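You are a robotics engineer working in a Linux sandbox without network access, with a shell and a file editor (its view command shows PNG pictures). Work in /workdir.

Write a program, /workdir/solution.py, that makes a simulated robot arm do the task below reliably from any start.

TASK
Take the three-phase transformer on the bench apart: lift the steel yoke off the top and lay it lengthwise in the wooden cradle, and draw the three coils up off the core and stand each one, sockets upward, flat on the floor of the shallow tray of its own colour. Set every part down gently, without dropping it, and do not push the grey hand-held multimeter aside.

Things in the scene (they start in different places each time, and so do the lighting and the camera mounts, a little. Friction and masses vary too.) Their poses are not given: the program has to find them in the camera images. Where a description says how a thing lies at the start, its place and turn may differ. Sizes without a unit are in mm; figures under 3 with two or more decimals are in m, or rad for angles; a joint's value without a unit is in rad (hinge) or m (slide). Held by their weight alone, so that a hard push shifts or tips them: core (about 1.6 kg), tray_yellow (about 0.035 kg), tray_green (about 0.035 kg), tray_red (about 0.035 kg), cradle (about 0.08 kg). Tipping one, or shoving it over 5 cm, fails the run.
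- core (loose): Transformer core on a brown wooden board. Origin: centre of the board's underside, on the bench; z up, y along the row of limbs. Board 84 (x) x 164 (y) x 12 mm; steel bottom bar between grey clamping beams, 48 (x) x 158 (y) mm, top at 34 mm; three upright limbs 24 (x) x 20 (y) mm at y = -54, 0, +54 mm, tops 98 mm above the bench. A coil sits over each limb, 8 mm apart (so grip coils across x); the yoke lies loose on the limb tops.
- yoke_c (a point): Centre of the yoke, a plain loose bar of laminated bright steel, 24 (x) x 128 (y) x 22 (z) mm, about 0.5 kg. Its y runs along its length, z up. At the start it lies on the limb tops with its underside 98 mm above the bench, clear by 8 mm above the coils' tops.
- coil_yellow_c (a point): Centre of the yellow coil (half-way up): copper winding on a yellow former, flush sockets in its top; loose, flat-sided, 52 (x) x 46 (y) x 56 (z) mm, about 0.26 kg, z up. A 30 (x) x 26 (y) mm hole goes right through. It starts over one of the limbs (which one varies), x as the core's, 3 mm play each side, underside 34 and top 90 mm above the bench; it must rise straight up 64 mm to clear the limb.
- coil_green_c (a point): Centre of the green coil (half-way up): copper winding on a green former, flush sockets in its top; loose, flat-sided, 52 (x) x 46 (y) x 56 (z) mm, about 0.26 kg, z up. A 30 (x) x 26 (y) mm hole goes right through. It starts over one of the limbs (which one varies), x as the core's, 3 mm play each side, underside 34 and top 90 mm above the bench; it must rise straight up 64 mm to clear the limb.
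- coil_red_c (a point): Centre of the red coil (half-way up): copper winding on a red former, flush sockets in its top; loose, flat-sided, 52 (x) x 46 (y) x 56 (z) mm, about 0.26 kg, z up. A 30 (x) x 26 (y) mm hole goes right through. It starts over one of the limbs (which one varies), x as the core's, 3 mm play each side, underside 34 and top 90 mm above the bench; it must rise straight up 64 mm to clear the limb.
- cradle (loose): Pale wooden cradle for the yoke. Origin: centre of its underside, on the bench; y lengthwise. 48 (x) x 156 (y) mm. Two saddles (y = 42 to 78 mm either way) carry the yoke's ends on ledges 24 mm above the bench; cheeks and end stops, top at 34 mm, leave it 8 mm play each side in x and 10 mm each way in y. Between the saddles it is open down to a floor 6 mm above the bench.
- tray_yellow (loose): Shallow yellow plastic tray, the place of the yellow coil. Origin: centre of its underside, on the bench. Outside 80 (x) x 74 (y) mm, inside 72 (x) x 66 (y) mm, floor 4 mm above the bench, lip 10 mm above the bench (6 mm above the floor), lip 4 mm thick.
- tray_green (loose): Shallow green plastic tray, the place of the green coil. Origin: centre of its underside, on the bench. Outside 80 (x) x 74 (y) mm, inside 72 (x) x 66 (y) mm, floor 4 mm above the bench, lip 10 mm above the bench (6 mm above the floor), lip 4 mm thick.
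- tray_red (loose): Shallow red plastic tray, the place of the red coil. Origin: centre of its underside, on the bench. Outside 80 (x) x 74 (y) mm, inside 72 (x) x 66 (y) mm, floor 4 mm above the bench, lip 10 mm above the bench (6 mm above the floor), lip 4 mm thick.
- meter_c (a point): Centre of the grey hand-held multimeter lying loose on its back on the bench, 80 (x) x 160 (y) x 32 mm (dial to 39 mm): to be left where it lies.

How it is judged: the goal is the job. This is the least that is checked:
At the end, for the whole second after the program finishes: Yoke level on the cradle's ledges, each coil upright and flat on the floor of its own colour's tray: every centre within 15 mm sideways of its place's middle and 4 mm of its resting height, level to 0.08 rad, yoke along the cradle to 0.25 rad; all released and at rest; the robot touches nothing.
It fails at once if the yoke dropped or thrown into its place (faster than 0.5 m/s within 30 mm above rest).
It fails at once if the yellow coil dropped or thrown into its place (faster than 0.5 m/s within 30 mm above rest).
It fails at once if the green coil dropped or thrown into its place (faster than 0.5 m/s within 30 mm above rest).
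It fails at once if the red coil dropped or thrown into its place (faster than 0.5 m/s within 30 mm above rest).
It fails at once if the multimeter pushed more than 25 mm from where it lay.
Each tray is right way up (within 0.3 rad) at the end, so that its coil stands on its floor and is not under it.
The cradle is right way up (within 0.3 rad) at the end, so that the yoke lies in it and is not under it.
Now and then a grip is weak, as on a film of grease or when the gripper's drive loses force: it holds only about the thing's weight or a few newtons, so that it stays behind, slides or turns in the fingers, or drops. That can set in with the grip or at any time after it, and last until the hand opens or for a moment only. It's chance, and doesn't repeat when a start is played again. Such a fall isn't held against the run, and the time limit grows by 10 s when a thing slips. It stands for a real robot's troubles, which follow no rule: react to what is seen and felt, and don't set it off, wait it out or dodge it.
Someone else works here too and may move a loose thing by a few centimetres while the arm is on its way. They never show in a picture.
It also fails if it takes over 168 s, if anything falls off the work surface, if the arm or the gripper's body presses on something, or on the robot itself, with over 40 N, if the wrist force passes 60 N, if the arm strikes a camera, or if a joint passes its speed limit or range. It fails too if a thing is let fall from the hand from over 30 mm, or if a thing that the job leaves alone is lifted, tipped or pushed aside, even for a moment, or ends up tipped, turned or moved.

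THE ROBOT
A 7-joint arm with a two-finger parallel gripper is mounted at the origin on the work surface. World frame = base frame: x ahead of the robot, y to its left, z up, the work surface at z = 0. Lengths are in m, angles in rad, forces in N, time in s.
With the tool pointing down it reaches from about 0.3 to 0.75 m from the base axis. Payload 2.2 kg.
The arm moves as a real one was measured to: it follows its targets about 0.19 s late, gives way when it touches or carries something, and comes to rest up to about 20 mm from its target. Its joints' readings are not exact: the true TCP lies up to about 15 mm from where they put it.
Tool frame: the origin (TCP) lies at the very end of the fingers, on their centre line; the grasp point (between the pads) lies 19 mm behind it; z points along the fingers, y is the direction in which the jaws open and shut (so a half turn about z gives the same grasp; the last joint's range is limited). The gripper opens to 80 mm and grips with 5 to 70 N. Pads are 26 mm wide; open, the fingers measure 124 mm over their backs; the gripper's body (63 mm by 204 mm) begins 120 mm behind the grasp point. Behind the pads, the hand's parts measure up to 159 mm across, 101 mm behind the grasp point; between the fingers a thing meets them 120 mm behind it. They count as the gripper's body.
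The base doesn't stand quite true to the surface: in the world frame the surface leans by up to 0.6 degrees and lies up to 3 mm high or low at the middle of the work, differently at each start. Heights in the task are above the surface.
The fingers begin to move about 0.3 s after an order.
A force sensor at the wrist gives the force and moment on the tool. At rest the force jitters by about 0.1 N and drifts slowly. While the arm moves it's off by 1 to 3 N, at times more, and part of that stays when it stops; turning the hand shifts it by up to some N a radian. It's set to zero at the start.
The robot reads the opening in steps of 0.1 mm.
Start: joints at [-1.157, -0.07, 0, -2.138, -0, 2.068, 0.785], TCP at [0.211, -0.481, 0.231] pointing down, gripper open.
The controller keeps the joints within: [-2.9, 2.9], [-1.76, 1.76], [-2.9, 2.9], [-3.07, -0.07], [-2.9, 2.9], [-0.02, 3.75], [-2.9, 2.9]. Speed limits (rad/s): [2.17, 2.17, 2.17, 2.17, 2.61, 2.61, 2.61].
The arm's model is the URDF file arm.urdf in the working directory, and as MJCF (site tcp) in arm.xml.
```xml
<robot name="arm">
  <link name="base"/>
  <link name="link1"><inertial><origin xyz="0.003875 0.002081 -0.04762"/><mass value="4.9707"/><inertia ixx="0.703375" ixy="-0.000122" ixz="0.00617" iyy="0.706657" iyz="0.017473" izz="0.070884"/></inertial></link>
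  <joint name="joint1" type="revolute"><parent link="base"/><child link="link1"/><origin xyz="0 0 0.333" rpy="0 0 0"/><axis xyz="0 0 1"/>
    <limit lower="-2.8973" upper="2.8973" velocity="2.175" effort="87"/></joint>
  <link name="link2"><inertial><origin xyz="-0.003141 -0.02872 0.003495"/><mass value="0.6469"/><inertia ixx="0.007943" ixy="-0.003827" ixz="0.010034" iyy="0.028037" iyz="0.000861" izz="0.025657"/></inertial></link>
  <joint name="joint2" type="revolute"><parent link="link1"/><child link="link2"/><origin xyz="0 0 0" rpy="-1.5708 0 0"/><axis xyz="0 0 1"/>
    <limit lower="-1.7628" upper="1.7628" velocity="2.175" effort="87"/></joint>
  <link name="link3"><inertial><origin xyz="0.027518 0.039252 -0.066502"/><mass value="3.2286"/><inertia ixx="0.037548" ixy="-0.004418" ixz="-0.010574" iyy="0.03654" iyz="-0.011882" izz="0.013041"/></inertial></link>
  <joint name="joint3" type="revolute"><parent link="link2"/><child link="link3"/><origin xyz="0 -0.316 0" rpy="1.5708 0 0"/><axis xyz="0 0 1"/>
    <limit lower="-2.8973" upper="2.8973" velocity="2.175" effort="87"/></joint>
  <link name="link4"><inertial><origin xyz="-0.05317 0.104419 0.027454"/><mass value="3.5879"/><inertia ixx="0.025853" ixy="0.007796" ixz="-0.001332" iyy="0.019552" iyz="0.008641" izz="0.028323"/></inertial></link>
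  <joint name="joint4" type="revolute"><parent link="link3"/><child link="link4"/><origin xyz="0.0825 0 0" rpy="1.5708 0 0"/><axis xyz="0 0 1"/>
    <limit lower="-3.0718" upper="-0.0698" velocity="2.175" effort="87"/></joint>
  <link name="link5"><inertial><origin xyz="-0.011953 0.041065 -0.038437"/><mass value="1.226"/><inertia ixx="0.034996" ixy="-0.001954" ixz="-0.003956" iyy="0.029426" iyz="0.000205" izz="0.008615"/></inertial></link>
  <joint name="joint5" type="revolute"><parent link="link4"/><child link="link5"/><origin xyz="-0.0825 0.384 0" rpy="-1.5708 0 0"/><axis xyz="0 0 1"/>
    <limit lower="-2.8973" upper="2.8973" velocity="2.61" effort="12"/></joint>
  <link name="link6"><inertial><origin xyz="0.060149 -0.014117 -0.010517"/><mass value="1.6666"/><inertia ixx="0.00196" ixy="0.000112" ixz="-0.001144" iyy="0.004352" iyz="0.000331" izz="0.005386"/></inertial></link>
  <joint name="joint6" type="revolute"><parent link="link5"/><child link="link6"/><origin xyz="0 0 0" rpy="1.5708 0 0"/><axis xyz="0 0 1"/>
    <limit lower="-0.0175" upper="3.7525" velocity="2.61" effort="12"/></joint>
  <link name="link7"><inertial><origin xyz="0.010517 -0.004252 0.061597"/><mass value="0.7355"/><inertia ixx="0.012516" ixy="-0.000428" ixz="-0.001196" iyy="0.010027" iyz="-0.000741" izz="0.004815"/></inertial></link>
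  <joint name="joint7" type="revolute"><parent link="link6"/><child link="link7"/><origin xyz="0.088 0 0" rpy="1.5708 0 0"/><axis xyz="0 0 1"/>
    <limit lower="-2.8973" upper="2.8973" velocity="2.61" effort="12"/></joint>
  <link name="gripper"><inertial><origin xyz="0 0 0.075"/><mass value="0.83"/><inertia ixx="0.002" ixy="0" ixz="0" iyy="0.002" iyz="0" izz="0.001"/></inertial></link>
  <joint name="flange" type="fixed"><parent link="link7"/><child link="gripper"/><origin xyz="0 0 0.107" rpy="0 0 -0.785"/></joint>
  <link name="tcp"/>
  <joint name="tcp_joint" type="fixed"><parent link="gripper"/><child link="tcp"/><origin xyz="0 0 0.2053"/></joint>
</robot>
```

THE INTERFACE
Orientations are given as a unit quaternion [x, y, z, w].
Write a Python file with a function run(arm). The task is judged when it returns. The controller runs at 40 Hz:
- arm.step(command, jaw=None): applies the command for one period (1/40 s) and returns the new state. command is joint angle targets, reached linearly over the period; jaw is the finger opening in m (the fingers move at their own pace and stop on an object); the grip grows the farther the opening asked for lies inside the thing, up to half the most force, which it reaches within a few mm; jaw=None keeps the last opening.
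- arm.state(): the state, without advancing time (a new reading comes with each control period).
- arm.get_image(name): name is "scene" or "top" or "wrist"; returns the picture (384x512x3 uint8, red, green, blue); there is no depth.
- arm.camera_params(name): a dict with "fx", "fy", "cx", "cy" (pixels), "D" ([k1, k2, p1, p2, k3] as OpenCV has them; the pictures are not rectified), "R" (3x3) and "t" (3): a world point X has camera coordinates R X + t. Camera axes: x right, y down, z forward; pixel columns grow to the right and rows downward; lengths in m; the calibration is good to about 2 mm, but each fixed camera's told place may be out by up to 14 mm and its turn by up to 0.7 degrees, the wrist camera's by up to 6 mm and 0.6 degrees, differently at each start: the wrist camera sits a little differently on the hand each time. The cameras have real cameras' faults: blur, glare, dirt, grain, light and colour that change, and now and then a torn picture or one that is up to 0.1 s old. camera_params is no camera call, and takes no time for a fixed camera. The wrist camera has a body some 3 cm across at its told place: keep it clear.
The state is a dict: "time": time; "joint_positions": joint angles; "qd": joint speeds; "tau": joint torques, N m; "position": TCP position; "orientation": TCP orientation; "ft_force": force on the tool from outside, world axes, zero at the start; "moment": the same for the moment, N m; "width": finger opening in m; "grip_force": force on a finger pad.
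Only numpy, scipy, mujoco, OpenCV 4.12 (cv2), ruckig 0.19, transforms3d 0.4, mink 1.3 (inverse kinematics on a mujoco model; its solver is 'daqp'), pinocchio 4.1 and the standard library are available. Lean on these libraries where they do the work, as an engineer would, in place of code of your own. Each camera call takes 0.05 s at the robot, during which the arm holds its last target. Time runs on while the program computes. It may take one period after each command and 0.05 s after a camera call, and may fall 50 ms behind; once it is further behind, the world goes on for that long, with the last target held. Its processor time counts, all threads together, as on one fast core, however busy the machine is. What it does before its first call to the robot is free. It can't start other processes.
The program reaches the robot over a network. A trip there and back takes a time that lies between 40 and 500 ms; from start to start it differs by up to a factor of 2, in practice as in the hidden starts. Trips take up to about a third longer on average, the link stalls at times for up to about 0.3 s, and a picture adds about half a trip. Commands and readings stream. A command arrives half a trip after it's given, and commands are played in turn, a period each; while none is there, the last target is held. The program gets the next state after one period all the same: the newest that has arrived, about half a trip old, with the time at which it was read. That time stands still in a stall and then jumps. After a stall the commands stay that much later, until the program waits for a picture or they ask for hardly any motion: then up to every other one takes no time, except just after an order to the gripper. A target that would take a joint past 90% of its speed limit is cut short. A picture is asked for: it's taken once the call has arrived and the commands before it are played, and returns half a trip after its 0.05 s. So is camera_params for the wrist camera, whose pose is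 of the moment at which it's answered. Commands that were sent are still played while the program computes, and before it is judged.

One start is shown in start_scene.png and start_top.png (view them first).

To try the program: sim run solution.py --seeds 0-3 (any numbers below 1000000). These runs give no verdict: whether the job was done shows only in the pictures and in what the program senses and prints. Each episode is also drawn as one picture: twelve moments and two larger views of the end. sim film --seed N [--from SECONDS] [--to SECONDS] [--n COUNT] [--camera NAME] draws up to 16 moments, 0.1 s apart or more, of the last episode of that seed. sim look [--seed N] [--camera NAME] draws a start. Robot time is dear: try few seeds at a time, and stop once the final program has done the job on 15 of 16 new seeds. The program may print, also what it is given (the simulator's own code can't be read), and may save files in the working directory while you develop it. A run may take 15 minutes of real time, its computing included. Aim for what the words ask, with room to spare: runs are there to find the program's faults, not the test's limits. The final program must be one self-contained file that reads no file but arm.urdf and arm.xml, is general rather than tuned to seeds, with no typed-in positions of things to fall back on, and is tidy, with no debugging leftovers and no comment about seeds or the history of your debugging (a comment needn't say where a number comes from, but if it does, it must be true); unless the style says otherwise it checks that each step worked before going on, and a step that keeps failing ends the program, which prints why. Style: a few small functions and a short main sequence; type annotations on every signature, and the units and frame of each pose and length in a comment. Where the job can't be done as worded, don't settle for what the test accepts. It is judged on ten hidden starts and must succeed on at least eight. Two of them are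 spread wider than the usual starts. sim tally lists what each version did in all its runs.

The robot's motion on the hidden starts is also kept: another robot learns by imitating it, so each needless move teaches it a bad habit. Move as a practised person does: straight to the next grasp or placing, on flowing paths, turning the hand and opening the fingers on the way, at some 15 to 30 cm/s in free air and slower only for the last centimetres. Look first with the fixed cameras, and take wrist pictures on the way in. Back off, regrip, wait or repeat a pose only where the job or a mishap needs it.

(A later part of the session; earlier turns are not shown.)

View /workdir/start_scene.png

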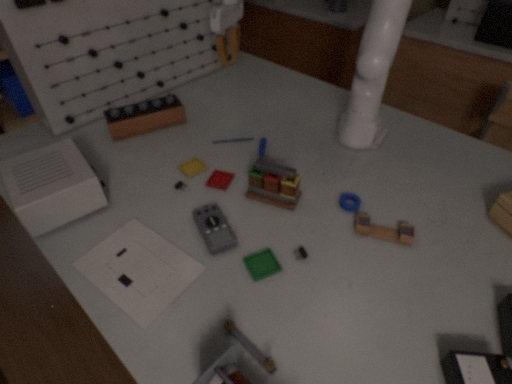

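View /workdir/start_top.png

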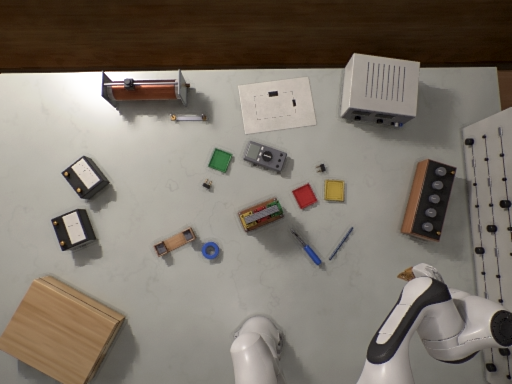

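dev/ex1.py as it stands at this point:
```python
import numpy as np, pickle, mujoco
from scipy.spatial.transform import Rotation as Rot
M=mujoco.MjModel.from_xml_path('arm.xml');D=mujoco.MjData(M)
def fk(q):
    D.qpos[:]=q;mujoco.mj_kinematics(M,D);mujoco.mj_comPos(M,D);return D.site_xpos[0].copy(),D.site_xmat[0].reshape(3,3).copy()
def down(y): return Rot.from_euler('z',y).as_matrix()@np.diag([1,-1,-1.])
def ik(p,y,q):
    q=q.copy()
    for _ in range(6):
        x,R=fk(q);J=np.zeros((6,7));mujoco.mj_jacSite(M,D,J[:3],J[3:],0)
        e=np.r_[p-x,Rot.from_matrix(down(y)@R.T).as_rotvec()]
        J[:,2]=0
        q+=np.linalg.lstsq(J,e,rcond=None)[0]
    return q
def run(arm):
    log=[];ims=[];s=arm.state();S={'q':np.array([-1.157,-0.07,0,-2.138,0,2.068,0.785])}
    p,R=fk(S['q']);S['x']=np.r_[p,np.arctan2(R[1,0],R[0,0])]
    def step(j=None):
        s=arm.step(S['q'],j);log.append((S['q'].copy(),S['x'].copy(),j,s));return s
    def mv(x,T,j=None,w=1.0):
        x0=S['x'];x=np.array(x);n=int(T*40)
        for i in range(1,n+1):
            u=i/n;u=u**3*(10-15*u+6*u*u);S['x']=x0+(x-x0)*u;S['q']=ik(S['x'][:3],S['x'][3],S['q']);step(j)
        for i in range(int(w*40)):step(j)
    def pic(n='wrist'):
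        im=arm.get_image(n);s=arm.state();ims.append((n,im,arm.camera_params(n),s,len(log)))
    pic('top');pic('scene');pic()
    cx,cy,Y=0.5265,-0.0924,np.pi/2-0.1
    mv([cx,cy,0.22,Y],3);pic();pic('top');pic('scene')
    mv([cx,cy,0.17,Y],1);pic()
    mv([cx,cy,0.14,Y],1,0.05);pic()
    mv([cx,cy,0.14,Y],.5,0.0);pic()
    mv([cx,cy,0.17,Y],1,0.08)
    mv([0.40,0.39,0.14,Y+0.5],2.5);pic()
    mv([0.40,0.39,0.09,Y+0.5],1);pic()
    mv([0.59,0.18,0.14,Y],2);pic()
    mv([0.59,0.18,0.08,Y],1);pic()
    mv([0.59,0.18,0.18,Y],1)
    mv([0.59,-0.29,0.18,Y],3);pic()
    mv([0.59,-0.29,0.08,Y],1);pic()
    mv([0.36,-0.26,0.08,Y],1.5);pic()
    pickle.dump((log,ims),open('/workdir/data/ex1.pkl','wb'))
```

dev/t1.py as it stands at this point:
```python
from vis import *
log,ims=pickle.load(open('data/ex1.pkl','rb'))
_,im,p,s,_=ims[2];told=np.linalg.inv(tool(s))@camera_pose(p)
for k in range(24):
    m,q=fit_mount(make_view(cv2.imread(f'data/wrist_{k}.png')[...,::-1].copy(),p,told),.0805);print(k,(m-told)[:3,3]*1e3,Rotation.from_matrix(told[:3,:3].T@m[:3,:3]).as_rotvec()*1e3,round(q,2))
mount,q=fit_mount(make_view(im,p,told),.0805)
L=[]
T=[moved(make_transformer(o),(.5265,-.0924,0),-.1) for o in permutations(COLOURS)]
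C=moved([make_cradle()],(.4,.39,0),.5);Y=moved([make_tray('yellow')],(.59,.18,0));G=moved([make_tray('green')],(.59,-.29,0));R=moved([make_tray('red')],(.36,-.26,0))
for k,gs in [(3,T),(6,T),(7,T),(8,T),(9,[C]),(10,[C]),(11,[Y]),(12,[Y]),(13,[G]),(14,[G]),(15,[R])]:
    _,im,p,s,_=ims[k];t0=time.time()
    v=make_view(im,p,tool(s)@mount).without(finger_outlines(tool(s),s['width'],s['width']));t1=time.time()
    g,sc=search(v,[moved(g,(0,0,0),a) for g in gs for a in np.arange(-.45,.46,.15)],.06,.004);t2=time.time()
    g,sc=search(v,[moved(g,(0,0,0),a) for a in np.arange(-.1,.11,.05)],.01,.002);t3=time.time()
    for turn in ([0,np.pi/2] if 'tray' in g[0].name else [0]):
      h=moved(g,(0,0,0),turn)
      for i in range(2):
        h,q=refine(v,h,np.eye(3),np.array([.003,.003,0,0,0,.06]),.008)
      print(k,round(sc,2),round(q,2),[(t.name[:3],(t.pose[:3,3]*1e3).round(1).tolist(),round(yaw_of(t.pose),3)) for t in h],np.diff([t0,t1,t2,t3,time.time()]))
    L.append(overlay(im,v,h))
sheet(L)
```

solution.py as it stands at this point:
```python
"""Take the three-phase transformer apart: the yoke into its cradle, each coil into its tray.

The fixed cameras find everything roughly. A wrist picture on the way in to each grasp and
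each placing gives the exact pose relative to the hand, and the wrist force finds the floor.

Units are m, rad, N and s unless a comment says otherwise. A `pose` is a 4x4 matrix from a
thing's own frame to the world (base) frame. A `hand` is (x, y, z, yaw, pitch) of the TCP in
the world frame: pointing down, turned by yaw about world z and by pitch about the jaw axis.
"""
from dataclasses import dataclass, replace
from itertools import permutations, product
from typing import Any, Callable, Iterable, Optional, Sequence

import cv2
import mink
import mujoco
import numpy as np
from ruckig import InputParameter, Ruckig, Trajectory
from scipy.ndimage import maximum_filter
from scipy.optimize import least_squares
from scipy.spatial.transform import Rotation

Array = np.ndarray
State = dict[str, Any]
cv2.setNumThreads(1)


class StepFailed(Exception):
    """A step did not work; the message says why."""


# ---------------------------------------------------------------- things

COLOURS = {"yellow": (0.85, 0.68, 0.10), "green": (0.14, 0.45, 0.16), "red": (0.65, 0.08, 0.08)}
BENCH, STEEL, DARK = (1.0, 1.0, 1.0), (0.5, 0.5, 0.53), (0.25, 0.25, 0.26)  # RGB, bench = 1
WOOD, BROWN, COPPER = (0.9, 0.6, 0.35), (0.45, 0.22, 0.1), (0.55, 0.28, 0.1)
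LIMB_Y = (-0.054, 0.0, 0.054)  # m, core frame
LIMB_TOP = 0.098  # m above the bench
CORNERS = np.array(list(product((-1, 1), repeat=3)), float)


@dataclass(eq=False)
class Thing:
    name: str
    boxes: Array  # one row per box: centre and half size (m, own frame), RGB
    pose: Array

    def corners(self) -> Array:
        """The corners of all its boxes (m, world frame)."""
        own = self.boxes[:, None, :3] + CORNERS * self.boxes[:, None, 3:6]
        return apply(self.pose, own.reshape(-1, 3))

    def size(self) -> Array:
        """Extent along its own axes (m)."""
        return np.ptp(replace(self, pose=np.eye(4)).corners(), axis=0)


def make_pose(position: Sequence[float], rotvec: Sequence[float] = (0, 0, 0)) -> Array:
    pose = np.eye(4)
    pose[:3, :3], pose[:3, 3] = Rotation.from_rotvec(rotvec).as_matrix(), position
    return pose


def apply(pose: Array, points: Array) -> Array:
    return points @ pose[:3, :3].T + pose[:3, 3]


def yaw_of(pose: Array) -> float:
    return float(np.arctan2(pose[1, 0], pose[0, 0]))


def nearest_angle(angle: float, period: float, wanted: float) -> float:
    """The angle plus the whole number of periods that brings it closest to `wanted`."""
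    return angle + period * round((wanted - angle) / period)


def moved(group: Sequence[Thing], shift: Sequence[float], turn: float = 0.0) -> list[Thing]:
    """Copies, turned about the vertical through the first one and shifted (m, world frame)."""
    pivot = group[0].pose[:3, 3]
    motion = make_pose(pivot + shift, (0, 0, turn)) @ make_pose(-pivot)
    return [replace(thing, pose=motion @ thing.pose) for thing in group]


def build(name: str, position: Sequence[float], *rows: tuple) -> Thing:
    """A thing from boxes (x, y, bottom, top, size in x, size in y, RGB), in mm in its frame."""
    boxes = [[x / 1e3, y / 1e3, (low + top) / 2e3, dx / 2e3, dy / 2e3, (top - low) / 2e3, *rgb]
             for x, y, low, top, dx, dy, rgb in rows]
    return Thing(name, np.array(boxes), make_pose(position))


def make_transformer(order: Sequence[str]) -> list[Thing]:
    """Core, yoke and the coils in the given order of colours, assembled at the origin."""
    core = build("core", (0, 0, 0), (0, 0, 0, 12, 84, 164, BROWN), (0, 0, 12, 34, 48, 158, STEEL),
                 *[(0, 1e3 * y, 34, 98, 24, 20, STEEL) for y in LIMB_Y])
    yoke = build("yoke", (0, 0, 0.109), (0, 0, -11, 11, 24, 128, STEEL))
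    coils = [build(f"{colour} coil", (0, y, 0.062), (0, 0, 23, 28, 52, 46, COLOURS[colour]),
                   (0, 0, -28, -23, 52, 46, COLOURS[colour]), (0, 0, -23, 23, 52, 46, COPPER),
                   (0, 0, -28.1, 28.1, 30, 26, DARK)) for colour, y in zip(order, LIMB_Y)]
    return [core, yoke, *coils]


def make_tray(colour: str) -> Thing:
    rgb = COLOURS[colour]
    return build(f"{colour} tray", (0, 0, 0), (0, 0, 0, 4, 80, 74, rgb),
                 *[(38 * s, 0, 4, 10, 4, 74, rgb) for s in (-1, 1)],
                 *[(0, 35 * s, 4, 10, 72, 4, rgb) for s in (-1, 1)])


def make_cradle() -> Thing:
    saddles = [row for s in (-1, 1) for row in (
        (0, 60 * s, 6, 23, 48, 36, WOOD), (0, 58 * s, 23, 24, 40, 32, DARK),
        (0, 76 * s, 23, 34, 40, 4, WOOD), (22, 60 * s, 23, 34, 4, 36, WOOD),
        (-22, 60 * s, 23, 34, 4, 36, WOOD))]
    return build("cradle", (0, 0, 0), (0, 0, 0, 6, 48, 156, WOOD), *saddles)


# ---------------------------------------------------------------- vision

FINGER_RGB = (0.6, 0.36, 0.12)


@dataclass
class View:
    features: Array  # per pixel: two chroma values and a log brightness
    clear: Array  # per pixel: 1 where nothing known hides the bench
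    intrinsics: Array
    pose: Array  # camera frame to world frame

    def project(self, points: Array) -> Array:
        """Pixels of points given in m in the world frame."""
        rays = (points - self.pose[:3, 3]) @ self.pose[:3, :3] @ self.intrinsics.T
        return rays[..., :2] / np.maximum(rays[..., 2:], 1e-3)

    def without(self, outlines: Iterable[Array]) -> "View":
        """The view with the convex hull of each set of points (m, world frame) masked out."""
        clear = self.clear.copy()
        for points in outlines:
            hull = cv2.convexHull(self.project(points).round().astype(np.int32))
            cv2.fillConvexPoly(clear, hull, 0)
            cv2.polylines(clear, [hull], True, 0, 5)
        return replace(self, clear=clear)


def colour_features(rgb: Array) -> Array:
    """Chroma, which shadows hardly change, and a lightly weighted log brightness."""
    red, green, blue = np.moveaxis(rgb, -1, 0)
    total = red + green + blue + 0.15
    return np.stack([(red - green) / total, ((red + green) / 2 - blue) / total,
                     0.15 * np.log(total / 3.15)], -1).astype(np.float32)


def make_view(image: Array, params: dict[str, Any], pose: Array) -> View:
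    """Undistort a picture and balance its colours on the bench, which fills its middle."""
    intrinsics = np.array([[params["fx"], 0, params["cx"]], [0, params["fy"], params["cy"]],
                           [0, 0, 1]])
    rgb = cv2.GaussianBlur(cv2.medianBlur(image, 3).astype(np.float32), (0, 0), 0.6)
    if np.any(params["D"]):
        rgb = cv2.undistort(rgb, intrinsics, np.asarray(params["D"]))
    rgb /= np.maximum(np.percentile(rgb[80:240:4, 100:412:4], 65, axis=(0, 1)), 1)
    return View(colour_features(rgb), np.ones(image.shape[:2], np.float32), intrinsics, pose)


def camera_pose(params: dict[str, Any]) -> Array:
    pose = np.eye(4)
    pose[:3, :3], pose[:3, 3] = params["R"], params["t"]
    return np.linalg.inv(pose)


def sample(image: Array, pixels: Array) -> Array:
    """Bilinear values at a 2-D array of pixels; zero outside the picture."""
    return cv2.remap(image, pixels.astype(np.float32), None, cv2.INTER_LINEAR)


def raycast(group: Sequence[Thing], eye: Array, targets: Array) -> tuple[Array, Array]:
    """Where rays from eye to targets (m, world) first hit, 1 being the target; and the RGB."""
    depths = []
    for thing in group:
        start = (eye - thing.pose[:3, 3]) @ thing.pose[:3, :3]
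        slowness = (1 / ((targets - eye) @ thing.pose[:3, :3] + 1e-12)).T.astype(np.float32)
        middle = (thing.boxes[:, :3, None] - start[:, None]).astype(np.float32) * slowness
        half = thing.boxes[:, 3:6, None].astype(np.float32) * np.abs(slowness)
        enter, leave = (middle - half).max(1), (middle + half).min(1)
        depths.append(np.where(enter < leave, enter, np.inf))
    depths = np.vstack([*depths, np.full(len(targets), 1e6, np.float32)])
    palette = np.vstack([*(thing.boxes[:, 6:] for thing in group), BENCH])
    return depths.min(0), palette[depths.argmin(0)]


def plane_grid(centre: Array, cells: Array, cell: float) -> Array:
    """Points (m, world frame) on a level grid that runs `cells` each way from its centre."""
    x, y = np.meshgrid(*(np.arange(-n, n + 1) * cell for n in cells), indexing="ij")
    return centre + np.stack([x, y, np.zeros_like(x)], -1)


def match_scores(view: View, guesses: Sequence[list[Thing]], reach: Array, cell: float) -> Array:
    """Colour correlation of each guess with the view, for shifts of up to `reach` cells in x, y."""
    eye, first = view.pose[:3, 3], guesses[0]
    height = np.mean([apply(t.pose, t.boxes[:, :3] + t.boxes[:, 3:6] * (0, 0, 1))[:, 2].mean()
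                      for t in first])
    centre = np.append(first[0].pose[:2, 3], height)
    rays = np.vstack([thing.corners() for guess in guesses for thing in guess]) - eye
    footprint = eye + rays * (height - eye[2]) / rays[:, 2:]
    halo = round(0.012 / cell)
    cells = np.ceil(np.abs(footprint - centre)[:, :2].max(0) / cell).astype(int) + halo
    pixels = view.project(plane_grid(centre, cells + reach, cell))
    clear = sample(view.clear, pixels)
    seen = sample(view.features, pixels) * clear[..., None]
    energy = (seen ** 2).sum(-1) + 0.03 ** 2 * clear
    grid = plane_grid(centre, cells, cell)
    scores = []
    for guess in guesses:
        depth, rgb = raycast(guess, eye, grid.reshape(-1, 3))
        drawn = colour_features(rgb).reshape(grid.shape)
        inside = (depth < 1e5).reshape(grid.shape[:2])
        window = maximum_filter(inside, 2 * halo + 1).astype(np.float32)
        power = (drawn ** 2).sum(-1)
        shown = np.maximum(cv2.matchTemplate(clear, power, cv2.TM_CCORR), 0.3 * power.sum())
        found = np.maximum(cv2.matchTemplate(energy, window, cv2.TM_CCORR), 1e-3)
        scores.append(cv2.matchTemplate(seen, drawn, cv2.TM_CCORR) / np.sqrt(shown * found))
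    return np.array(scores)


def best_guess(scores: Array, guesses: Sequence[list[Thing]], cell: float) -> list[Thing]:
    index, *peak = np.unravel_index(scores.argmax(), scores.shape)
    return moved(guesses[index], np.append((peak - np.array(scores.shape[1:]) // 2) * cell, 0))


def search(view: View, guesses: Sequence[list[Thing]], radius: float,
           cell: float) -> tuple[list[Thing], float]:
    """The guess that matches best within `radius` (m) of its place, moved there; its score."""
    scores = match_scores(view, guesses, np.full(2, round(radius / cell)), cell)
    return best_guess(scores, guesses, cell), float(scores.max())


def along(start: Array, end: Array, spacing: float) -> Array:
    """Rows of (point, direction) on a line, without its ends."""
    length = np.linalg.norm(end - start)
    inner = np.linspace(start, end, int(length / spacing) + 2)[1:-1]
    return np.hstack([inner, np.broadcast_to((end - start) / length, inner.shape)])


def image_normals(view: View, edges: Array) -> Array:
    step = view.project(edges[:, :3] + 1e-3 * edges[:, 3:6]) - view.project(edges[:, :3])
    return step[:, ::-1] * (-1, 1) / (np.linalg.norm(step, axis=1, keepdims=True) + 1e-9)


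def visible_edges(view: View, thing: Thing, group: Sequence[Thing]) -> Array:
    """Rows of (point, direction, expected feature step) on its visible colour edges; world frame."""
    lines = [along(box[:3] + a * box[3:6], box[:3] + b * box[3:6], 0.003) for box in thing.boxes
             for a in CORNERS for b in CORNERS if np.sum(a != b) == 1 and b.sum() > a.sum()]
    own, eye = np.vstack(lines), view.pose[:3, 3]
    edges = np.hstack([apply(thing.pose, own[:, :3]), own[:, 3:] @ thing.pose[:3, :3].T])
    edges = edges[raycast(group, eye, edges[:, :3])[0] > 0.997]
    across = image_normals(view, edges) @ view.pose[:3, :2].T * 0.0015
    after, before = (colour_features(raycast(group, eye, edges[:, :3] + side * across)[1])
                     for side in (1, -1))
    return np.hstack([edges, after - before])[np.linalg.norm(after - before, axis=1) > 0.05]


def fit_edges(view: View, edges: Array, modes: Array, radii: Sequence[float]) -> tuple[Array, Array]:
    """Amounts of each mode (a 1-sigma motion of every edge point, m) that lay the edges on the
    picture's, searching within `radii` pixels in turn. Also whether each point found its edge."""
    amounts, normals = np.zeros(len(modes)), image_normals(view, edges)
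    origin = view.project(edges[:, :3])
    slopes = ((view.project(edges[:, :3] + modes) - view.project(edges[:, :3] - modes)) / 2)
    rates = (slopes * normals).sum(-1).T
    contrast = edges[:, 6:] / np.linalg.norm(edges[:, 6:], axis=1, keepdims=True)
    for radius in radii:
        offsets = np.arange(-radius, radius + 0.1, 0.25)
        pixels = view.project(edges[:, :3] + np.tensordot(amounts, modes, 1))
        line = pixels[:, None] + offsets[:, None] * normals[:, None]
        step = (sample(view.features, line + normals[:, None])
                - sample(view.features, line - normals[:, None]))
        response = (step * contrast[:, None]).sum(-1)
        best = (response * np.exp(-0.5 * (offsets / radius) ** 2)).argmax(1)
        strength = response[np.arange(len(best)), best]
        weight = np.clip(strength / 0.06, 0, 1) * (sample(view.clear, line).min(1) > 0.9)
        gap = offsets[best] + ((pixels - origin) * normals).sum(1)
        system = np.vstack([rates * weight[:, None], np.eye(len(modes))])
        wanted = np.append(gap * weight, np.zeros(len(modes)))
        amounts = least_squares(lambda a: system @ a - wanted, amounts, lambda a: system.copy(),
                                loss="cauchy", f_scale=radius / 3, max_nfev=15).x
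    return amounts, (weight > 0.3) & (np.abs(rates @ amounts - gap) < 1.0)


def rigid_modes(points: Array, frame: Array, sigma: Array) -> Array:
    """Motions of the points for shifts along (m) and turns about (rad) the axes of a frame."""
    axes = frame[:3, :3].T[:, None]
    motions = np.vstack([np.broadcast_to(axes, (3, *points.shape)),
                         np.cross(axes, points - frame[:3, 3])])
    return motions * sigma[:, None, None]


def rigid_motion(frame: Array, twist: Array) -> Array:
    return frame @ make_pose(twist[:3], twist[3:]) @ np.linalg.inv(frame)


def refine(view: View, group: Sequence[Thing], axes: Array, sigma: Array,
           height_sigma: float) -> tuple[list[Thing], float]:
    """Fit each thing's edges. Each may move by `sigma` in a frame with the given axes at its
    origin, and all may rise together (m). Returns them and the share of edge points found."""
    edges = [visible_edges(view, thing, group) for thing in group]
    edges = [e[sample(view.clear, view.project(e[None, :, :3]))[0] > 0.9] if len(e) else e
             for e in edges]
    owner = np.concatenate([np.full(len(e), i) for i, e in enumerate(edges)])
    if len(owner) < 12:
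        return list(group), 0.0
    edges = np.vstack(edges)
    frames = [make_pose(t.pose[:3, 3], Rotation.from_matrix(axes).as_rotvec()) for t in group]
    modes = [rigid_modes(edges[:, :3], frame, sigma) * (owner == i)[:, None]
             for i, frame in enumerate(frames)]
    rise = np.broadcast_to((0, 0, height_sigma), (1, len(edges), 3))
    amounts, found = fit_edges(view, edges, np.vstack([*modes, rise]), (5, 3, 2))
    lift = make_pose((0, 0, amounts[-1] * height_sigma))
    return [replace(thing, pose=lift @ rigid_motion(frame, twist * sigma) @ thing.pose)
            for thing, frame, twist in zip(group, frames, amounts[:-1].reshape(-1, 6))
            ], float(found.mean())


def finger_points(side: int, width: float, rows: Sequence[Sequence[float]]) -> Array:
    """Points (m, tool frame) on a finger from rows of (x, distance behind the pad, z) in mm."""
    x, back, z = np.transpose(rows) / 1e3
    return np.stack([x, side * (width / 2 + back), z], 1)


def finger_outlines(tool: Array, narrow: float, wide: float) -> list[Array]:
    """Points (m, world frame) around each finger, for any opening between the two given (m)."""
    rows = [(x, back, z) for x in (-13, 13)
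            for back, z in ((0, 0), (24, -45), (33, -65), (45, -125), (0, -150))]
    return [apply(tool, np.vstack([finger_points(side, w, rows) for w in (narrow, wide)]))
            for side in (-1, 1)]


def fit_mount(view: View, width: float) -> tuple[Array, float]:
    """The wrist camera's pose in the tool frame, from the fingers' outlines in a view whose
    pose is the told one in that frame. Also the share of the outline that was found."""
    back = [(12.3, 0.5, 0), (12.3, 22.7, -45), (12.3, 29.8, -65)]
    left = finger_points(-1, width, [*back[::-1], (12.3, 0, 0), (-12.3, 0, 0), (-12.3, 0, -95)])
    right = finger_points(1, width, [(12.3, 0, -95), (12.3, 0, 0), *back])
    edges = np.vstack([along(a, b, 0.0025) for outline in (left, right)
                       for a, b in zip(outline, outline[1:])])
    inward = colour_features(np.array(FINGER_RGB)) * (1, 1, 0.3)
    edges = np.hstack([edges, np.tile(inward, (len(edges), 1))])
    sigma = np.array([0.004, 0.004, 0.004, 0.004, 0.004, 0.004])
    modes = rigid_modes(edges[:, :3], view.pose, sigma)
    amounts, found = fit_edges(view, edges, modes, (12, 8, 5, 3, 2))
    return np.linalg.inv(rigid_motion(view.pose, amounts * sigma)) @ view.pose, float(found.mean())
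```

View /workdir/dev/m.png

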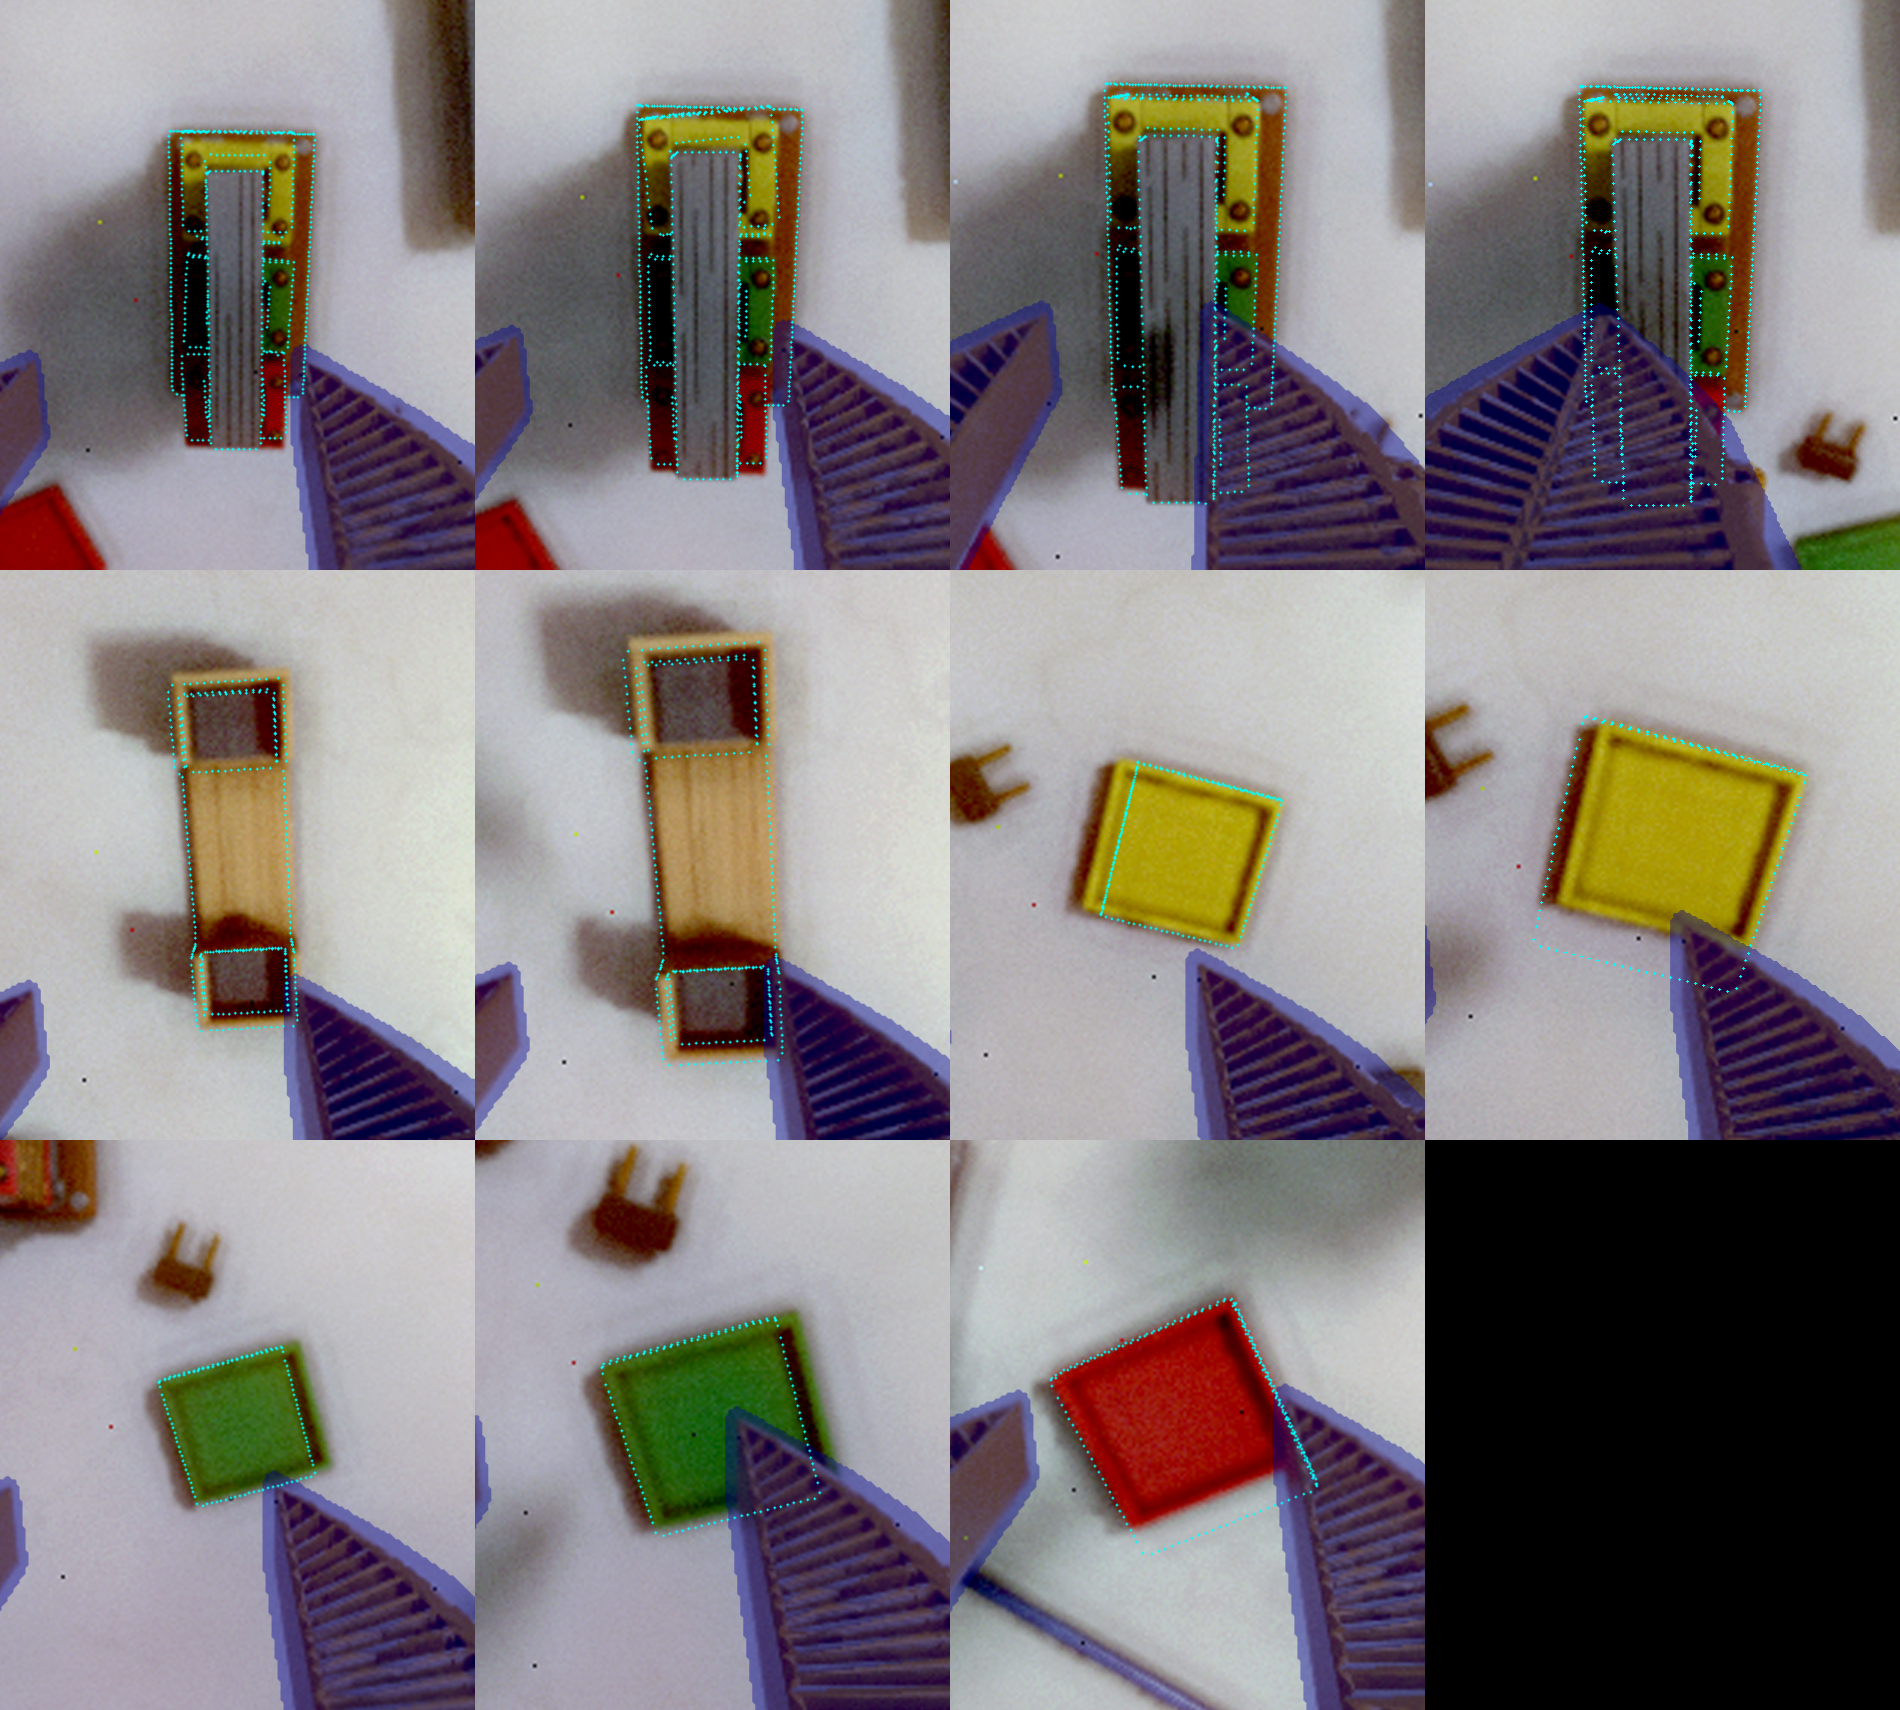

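```bash
cd /workdir; python - <<'E'
s=open('solution.py').read()
a=s.index("        system = np.vstack([rates");b=s.index("    return amounts, (weight > 0.3)")
s=s[:a]+'''        for _ in range(6):
            trust = 0.15 * weight / (1 + (3 * (rates @ amounts - gap) / radius) ** 2)
            amounts = np.linalg.solve(rates.T * trust @ rates + np.eye(len(modes)),
                                      rates.T @ (trust * gap))
'''+s[b:]
s=s.replace("from scipy.optimize import least_squares\n","")
s=s.replace("red + green + blue + 0.15","red + green + blue + KK").replace("0.15 * np.log(total / 3.15)","LL * np.log(total / (3 + KK))").replace("FINGER_RGB =","import os;KK=float(os.environ.get('KK',1));LL=float(os.environ.get('LL',.1))\nFINGER_RGB =")
s=s.replace("strength / 0.06","strength / 0.03").replace("axis=1) > 0.05]","axis=1) > 0.03]").replace("0.03 ** 2 * clear","0.02 ** 2 * clear")
open('solution.py','w').write(s)
s=open('dev/t1.py').read()
s=s.replace("[0,np.pi/2] if","[np.pi/2,0] if").replace("for k in range(24):\n","A=[]\nfor k in range(24):\n").replace(";print(k,(m-told)[:3,3]*1e3,Rotation.from_matrix(told[:3,:3].T@m[:3,:3]).as_rotvec()*1e3,round(q,2))",";A.append(np.r_[(m-told)[:3,3]*1e3,Rotation.from_matrix(told[:3,:3].T@m[:3,:3]).as_rotvec()*1e3,q])\nA=np.array(A);print(A.mean(0),A.std(0),A[:,-1].min());print(A[:8])").replace(",np.diff([t0,t1,t2,t3,time.time()])","").replace(",.008)",",.004)")
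open('dev/t1.py','w').write(s)
E
export OMP_NUM_THREADS=1 OPENBLAS_NUM_THREADS=1; KK=.5 LL=.12 python dev/t1.py;  KK=1.5 LL=.12 python dev/t1.py
```

View /workdir/dev/m.png

```text
[ 1.169  0.004 -0.463  0.046  0.072  1.076  0.971] [2.244 2.026 2.016 0.55  0.639 0.673 0.034] 0.8723404255319149
[[ 3.813 -2.295 -0.489  0.209  0.612  1.748  0.965]
 [ 2.607  3.606 -0.275  0.217  0.935  1.875  0.95 ]
 [ 4.466 -0.934 -2.613  0.04  -0.397  0.595  1.   ]
 [-0.03  -0.535  1.002  0.     0.687  1.065  1.   ]
 [-0.457 -0.455 -4.465 -0.864 -0.232  1.866  0.95 ]
 [-3.798 -1.483 -3.97  -1.405 -0.408  0.212  1.   ]
 [ 0.948 -2.133  1.592  0.577  0.358  1.564  0.936]
 [ 1.106  1.224 -1.048  0.085  0.008  1.162  0.887]]
3 0.8 0.8 [('cor', [534.9, -98.8, 3.3], -0.148), ('yok', [536.8, -97.0, 112.3], -0.127), ('red', [528.2, -150.8, 65.3], -0.162), ('gre', [537.0, -98.8, 65.3], -0.181), ('yel', [544.6, -39.6, 65.3], -0.133)]
6 0.81 0.79 [('cor', [535.4, -97.8, 3.2], -0.154), ('yok', [536.9, -95.8, 112.2], -0.133), ('red', [528.0, -151.2, 65.2], -0.12), ('gre', [536.5, -98.8, 65.2], -0.143), ('yel', [543.8, -44.0, 65.2], -0.141)]
7 0.76 0.82 [('cor', [535.5, -97.5, 3.0], -0.149), ('yok', [537.0, -95.4, 112.0], -0.131), ('red', [527.9, -152.8, 65.0], -0.119), ('gre', [536.9, -98.3, 65.0], -0.152), ('yel', [543.6, -43.7, 65.0], -0.14)]
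8 0.83 0.81 [('cor', [535.6, -97.5, 2.3], -0.147), ('yok', [537.3, -95.5, 111.3], -0.124), ('red', [529.0, -149.9, 64.3], -0.135), ('gre', [536.9, -98.1, 64.3], -0.157), ('yel', [543.6, -43.7, 64.3], -0.141)]
9 0.77 0.74 [('cra', [402.4, 423.6, 2.9], 0.473)]
10 0.79 0.64 [('cra', [402.6, 424.5, 4.5], 0.483)]
11 0.94 0.78 [('yel', [633.2, 193.7, -1.0], 1.232)]
11 0.94 0.88 [('yel', [630.0, 198.0, 7.5], -0.327)]
12 0.93 0.91 [('yel', [626.0, 196.1, -4.0], 1.237)]
12 0.93 0.99 [('yel', [630.2, 198.5, 6.8], -0.332)]
13 0.81 0.85 [('gre', [618.9, -311.9, -3.3], 1.729)]
13 0.81 0.99 [('gre', [623.0, -307.6, 0.8], 0.16)]
14 0.86 0.91 [('gre', [619.0, -310.9, -3.6], 1.73)]
14 0.86 0.98 [('gre', [623.3, -305.8, 2.7], 0.159)]
15 0.98 0.87 [('red', [361.8, -280.8, -8.8], 1.871)]
15 0.98 0.97 [('red', [358.7, -276.8, 3.1], 0.298)]
[ 1.31   0.028 -1.37  -0.125  0.166  1.224  0.961] [2.195 2.011 1.955 0.53  0.583 0.596 0.034] 0.8723404255319149
[[ 3.795 -2.268 -1.03   0.18   0.55   1.774  0.943]
 [ 2.835  3.584 -1.657 -0.08   0.964  1.816  0.915]
 [ 4.483 -0.887 -2.907 -0.053 -0.38   0.827  1.   ]
 [ 0.156 -0.501 -0.046 -0.196  0.774  1.22   0.986]
 [-0.41  -0.447 -5.25  -0.967 -0.155  1.995  0.957]
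 [-3.573 -1.435 -4.975 -1.515 -0.256  0.664  0.993]
 [ 1.014 -2.114  0.795  0.386  0.317  1.634  0.922]
 [ 1.263  1.241 -2.14  -0.07   0.188  1.183  0.872]]
3 0.79 0.81 [('cor', [535.0, -98.5, 5.1], -0.149), ('yok', [536.8, -96.7, 114.1], -0.125), ('red', [527.9, -151.7, 67.1], -0.151), ('gre', [536.8, -98.5, 67.1], -0.167), ('yel', [544.1, -44.7, 67.1], -0.161)]
6 0.79 0.84 [('cor', [535.4, -98.1, 4.7], -0.153), ('yok', [536.8, -95.4, 113.7], -0.132), ('red', [527.9, -152.0, 66.7], -0.129), ('gre', [536.5, -98.6, 66.7], -0.142), ('yel', [543.7, -43.7, 66.7], -0.128)]
7 0.74 0.92 [('cor', [535.6, -97.5, 4.4], -0.149), ('yok', [537.0, -95.1, 113.4], -0.131), ('red', [527.9, -152.4, 66.4], -0.122), ('gre', [536.6, -97.8, 66.4], -0.157), ('yel', [543.6, -43.6, 66.4], -0.147)]
8 0.82 0.95 [('cor', [535.8, -97.5, 4.3], -0.146), ('yok', [537.3, -95.2, 113.3], -0.124), ('red', [528.4, -152.1, 66.3], -0.153), ('gre', [536.9, -97.8, 66.3], -0.153), ('yel', [543.6, -43.6, 66.3], -0.146)]
9 0.8 0.72 [('cra', [403.3, 424.7, 5.8], 0.475)]
10 0.81 0.62 [('cra', [403.1, 425.1, 6.7], 0.478)]
11 0.94 0.98 [('yel', [626.7, 195.7, -5.7], 1.236)]
11 0.94 0.99 [('yel', [630.8, 197.8, 7.2], -0.33)]
12 0.94 0.98 [('yel', [626.1, 196.1, -5.0], 1.237)]
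12 0.94 0.99 [('yel', [630.7, 198.4, 7.1], -0.331)]
13 0.81 0.72 [('gre', [626.2, -309.6, 1.7], 1.727)]
13 0.81 0.98 [('gre', [623.1, -307.1, 2.9], 0.159)]
14 0.85 0.9 [('gre', [618.7, -310.9, -3.8], 1.73)]
14 0.85 0.98 [('gre', [623.4, -305.4, 4.3], 0.16)]
15 0.97 0.92 [('red', [361.9, -280.7, -8.7], 1.871)]
15 0.97 0.96 [('red', [358.9, -276.4, 5.0], 0.299)]
```

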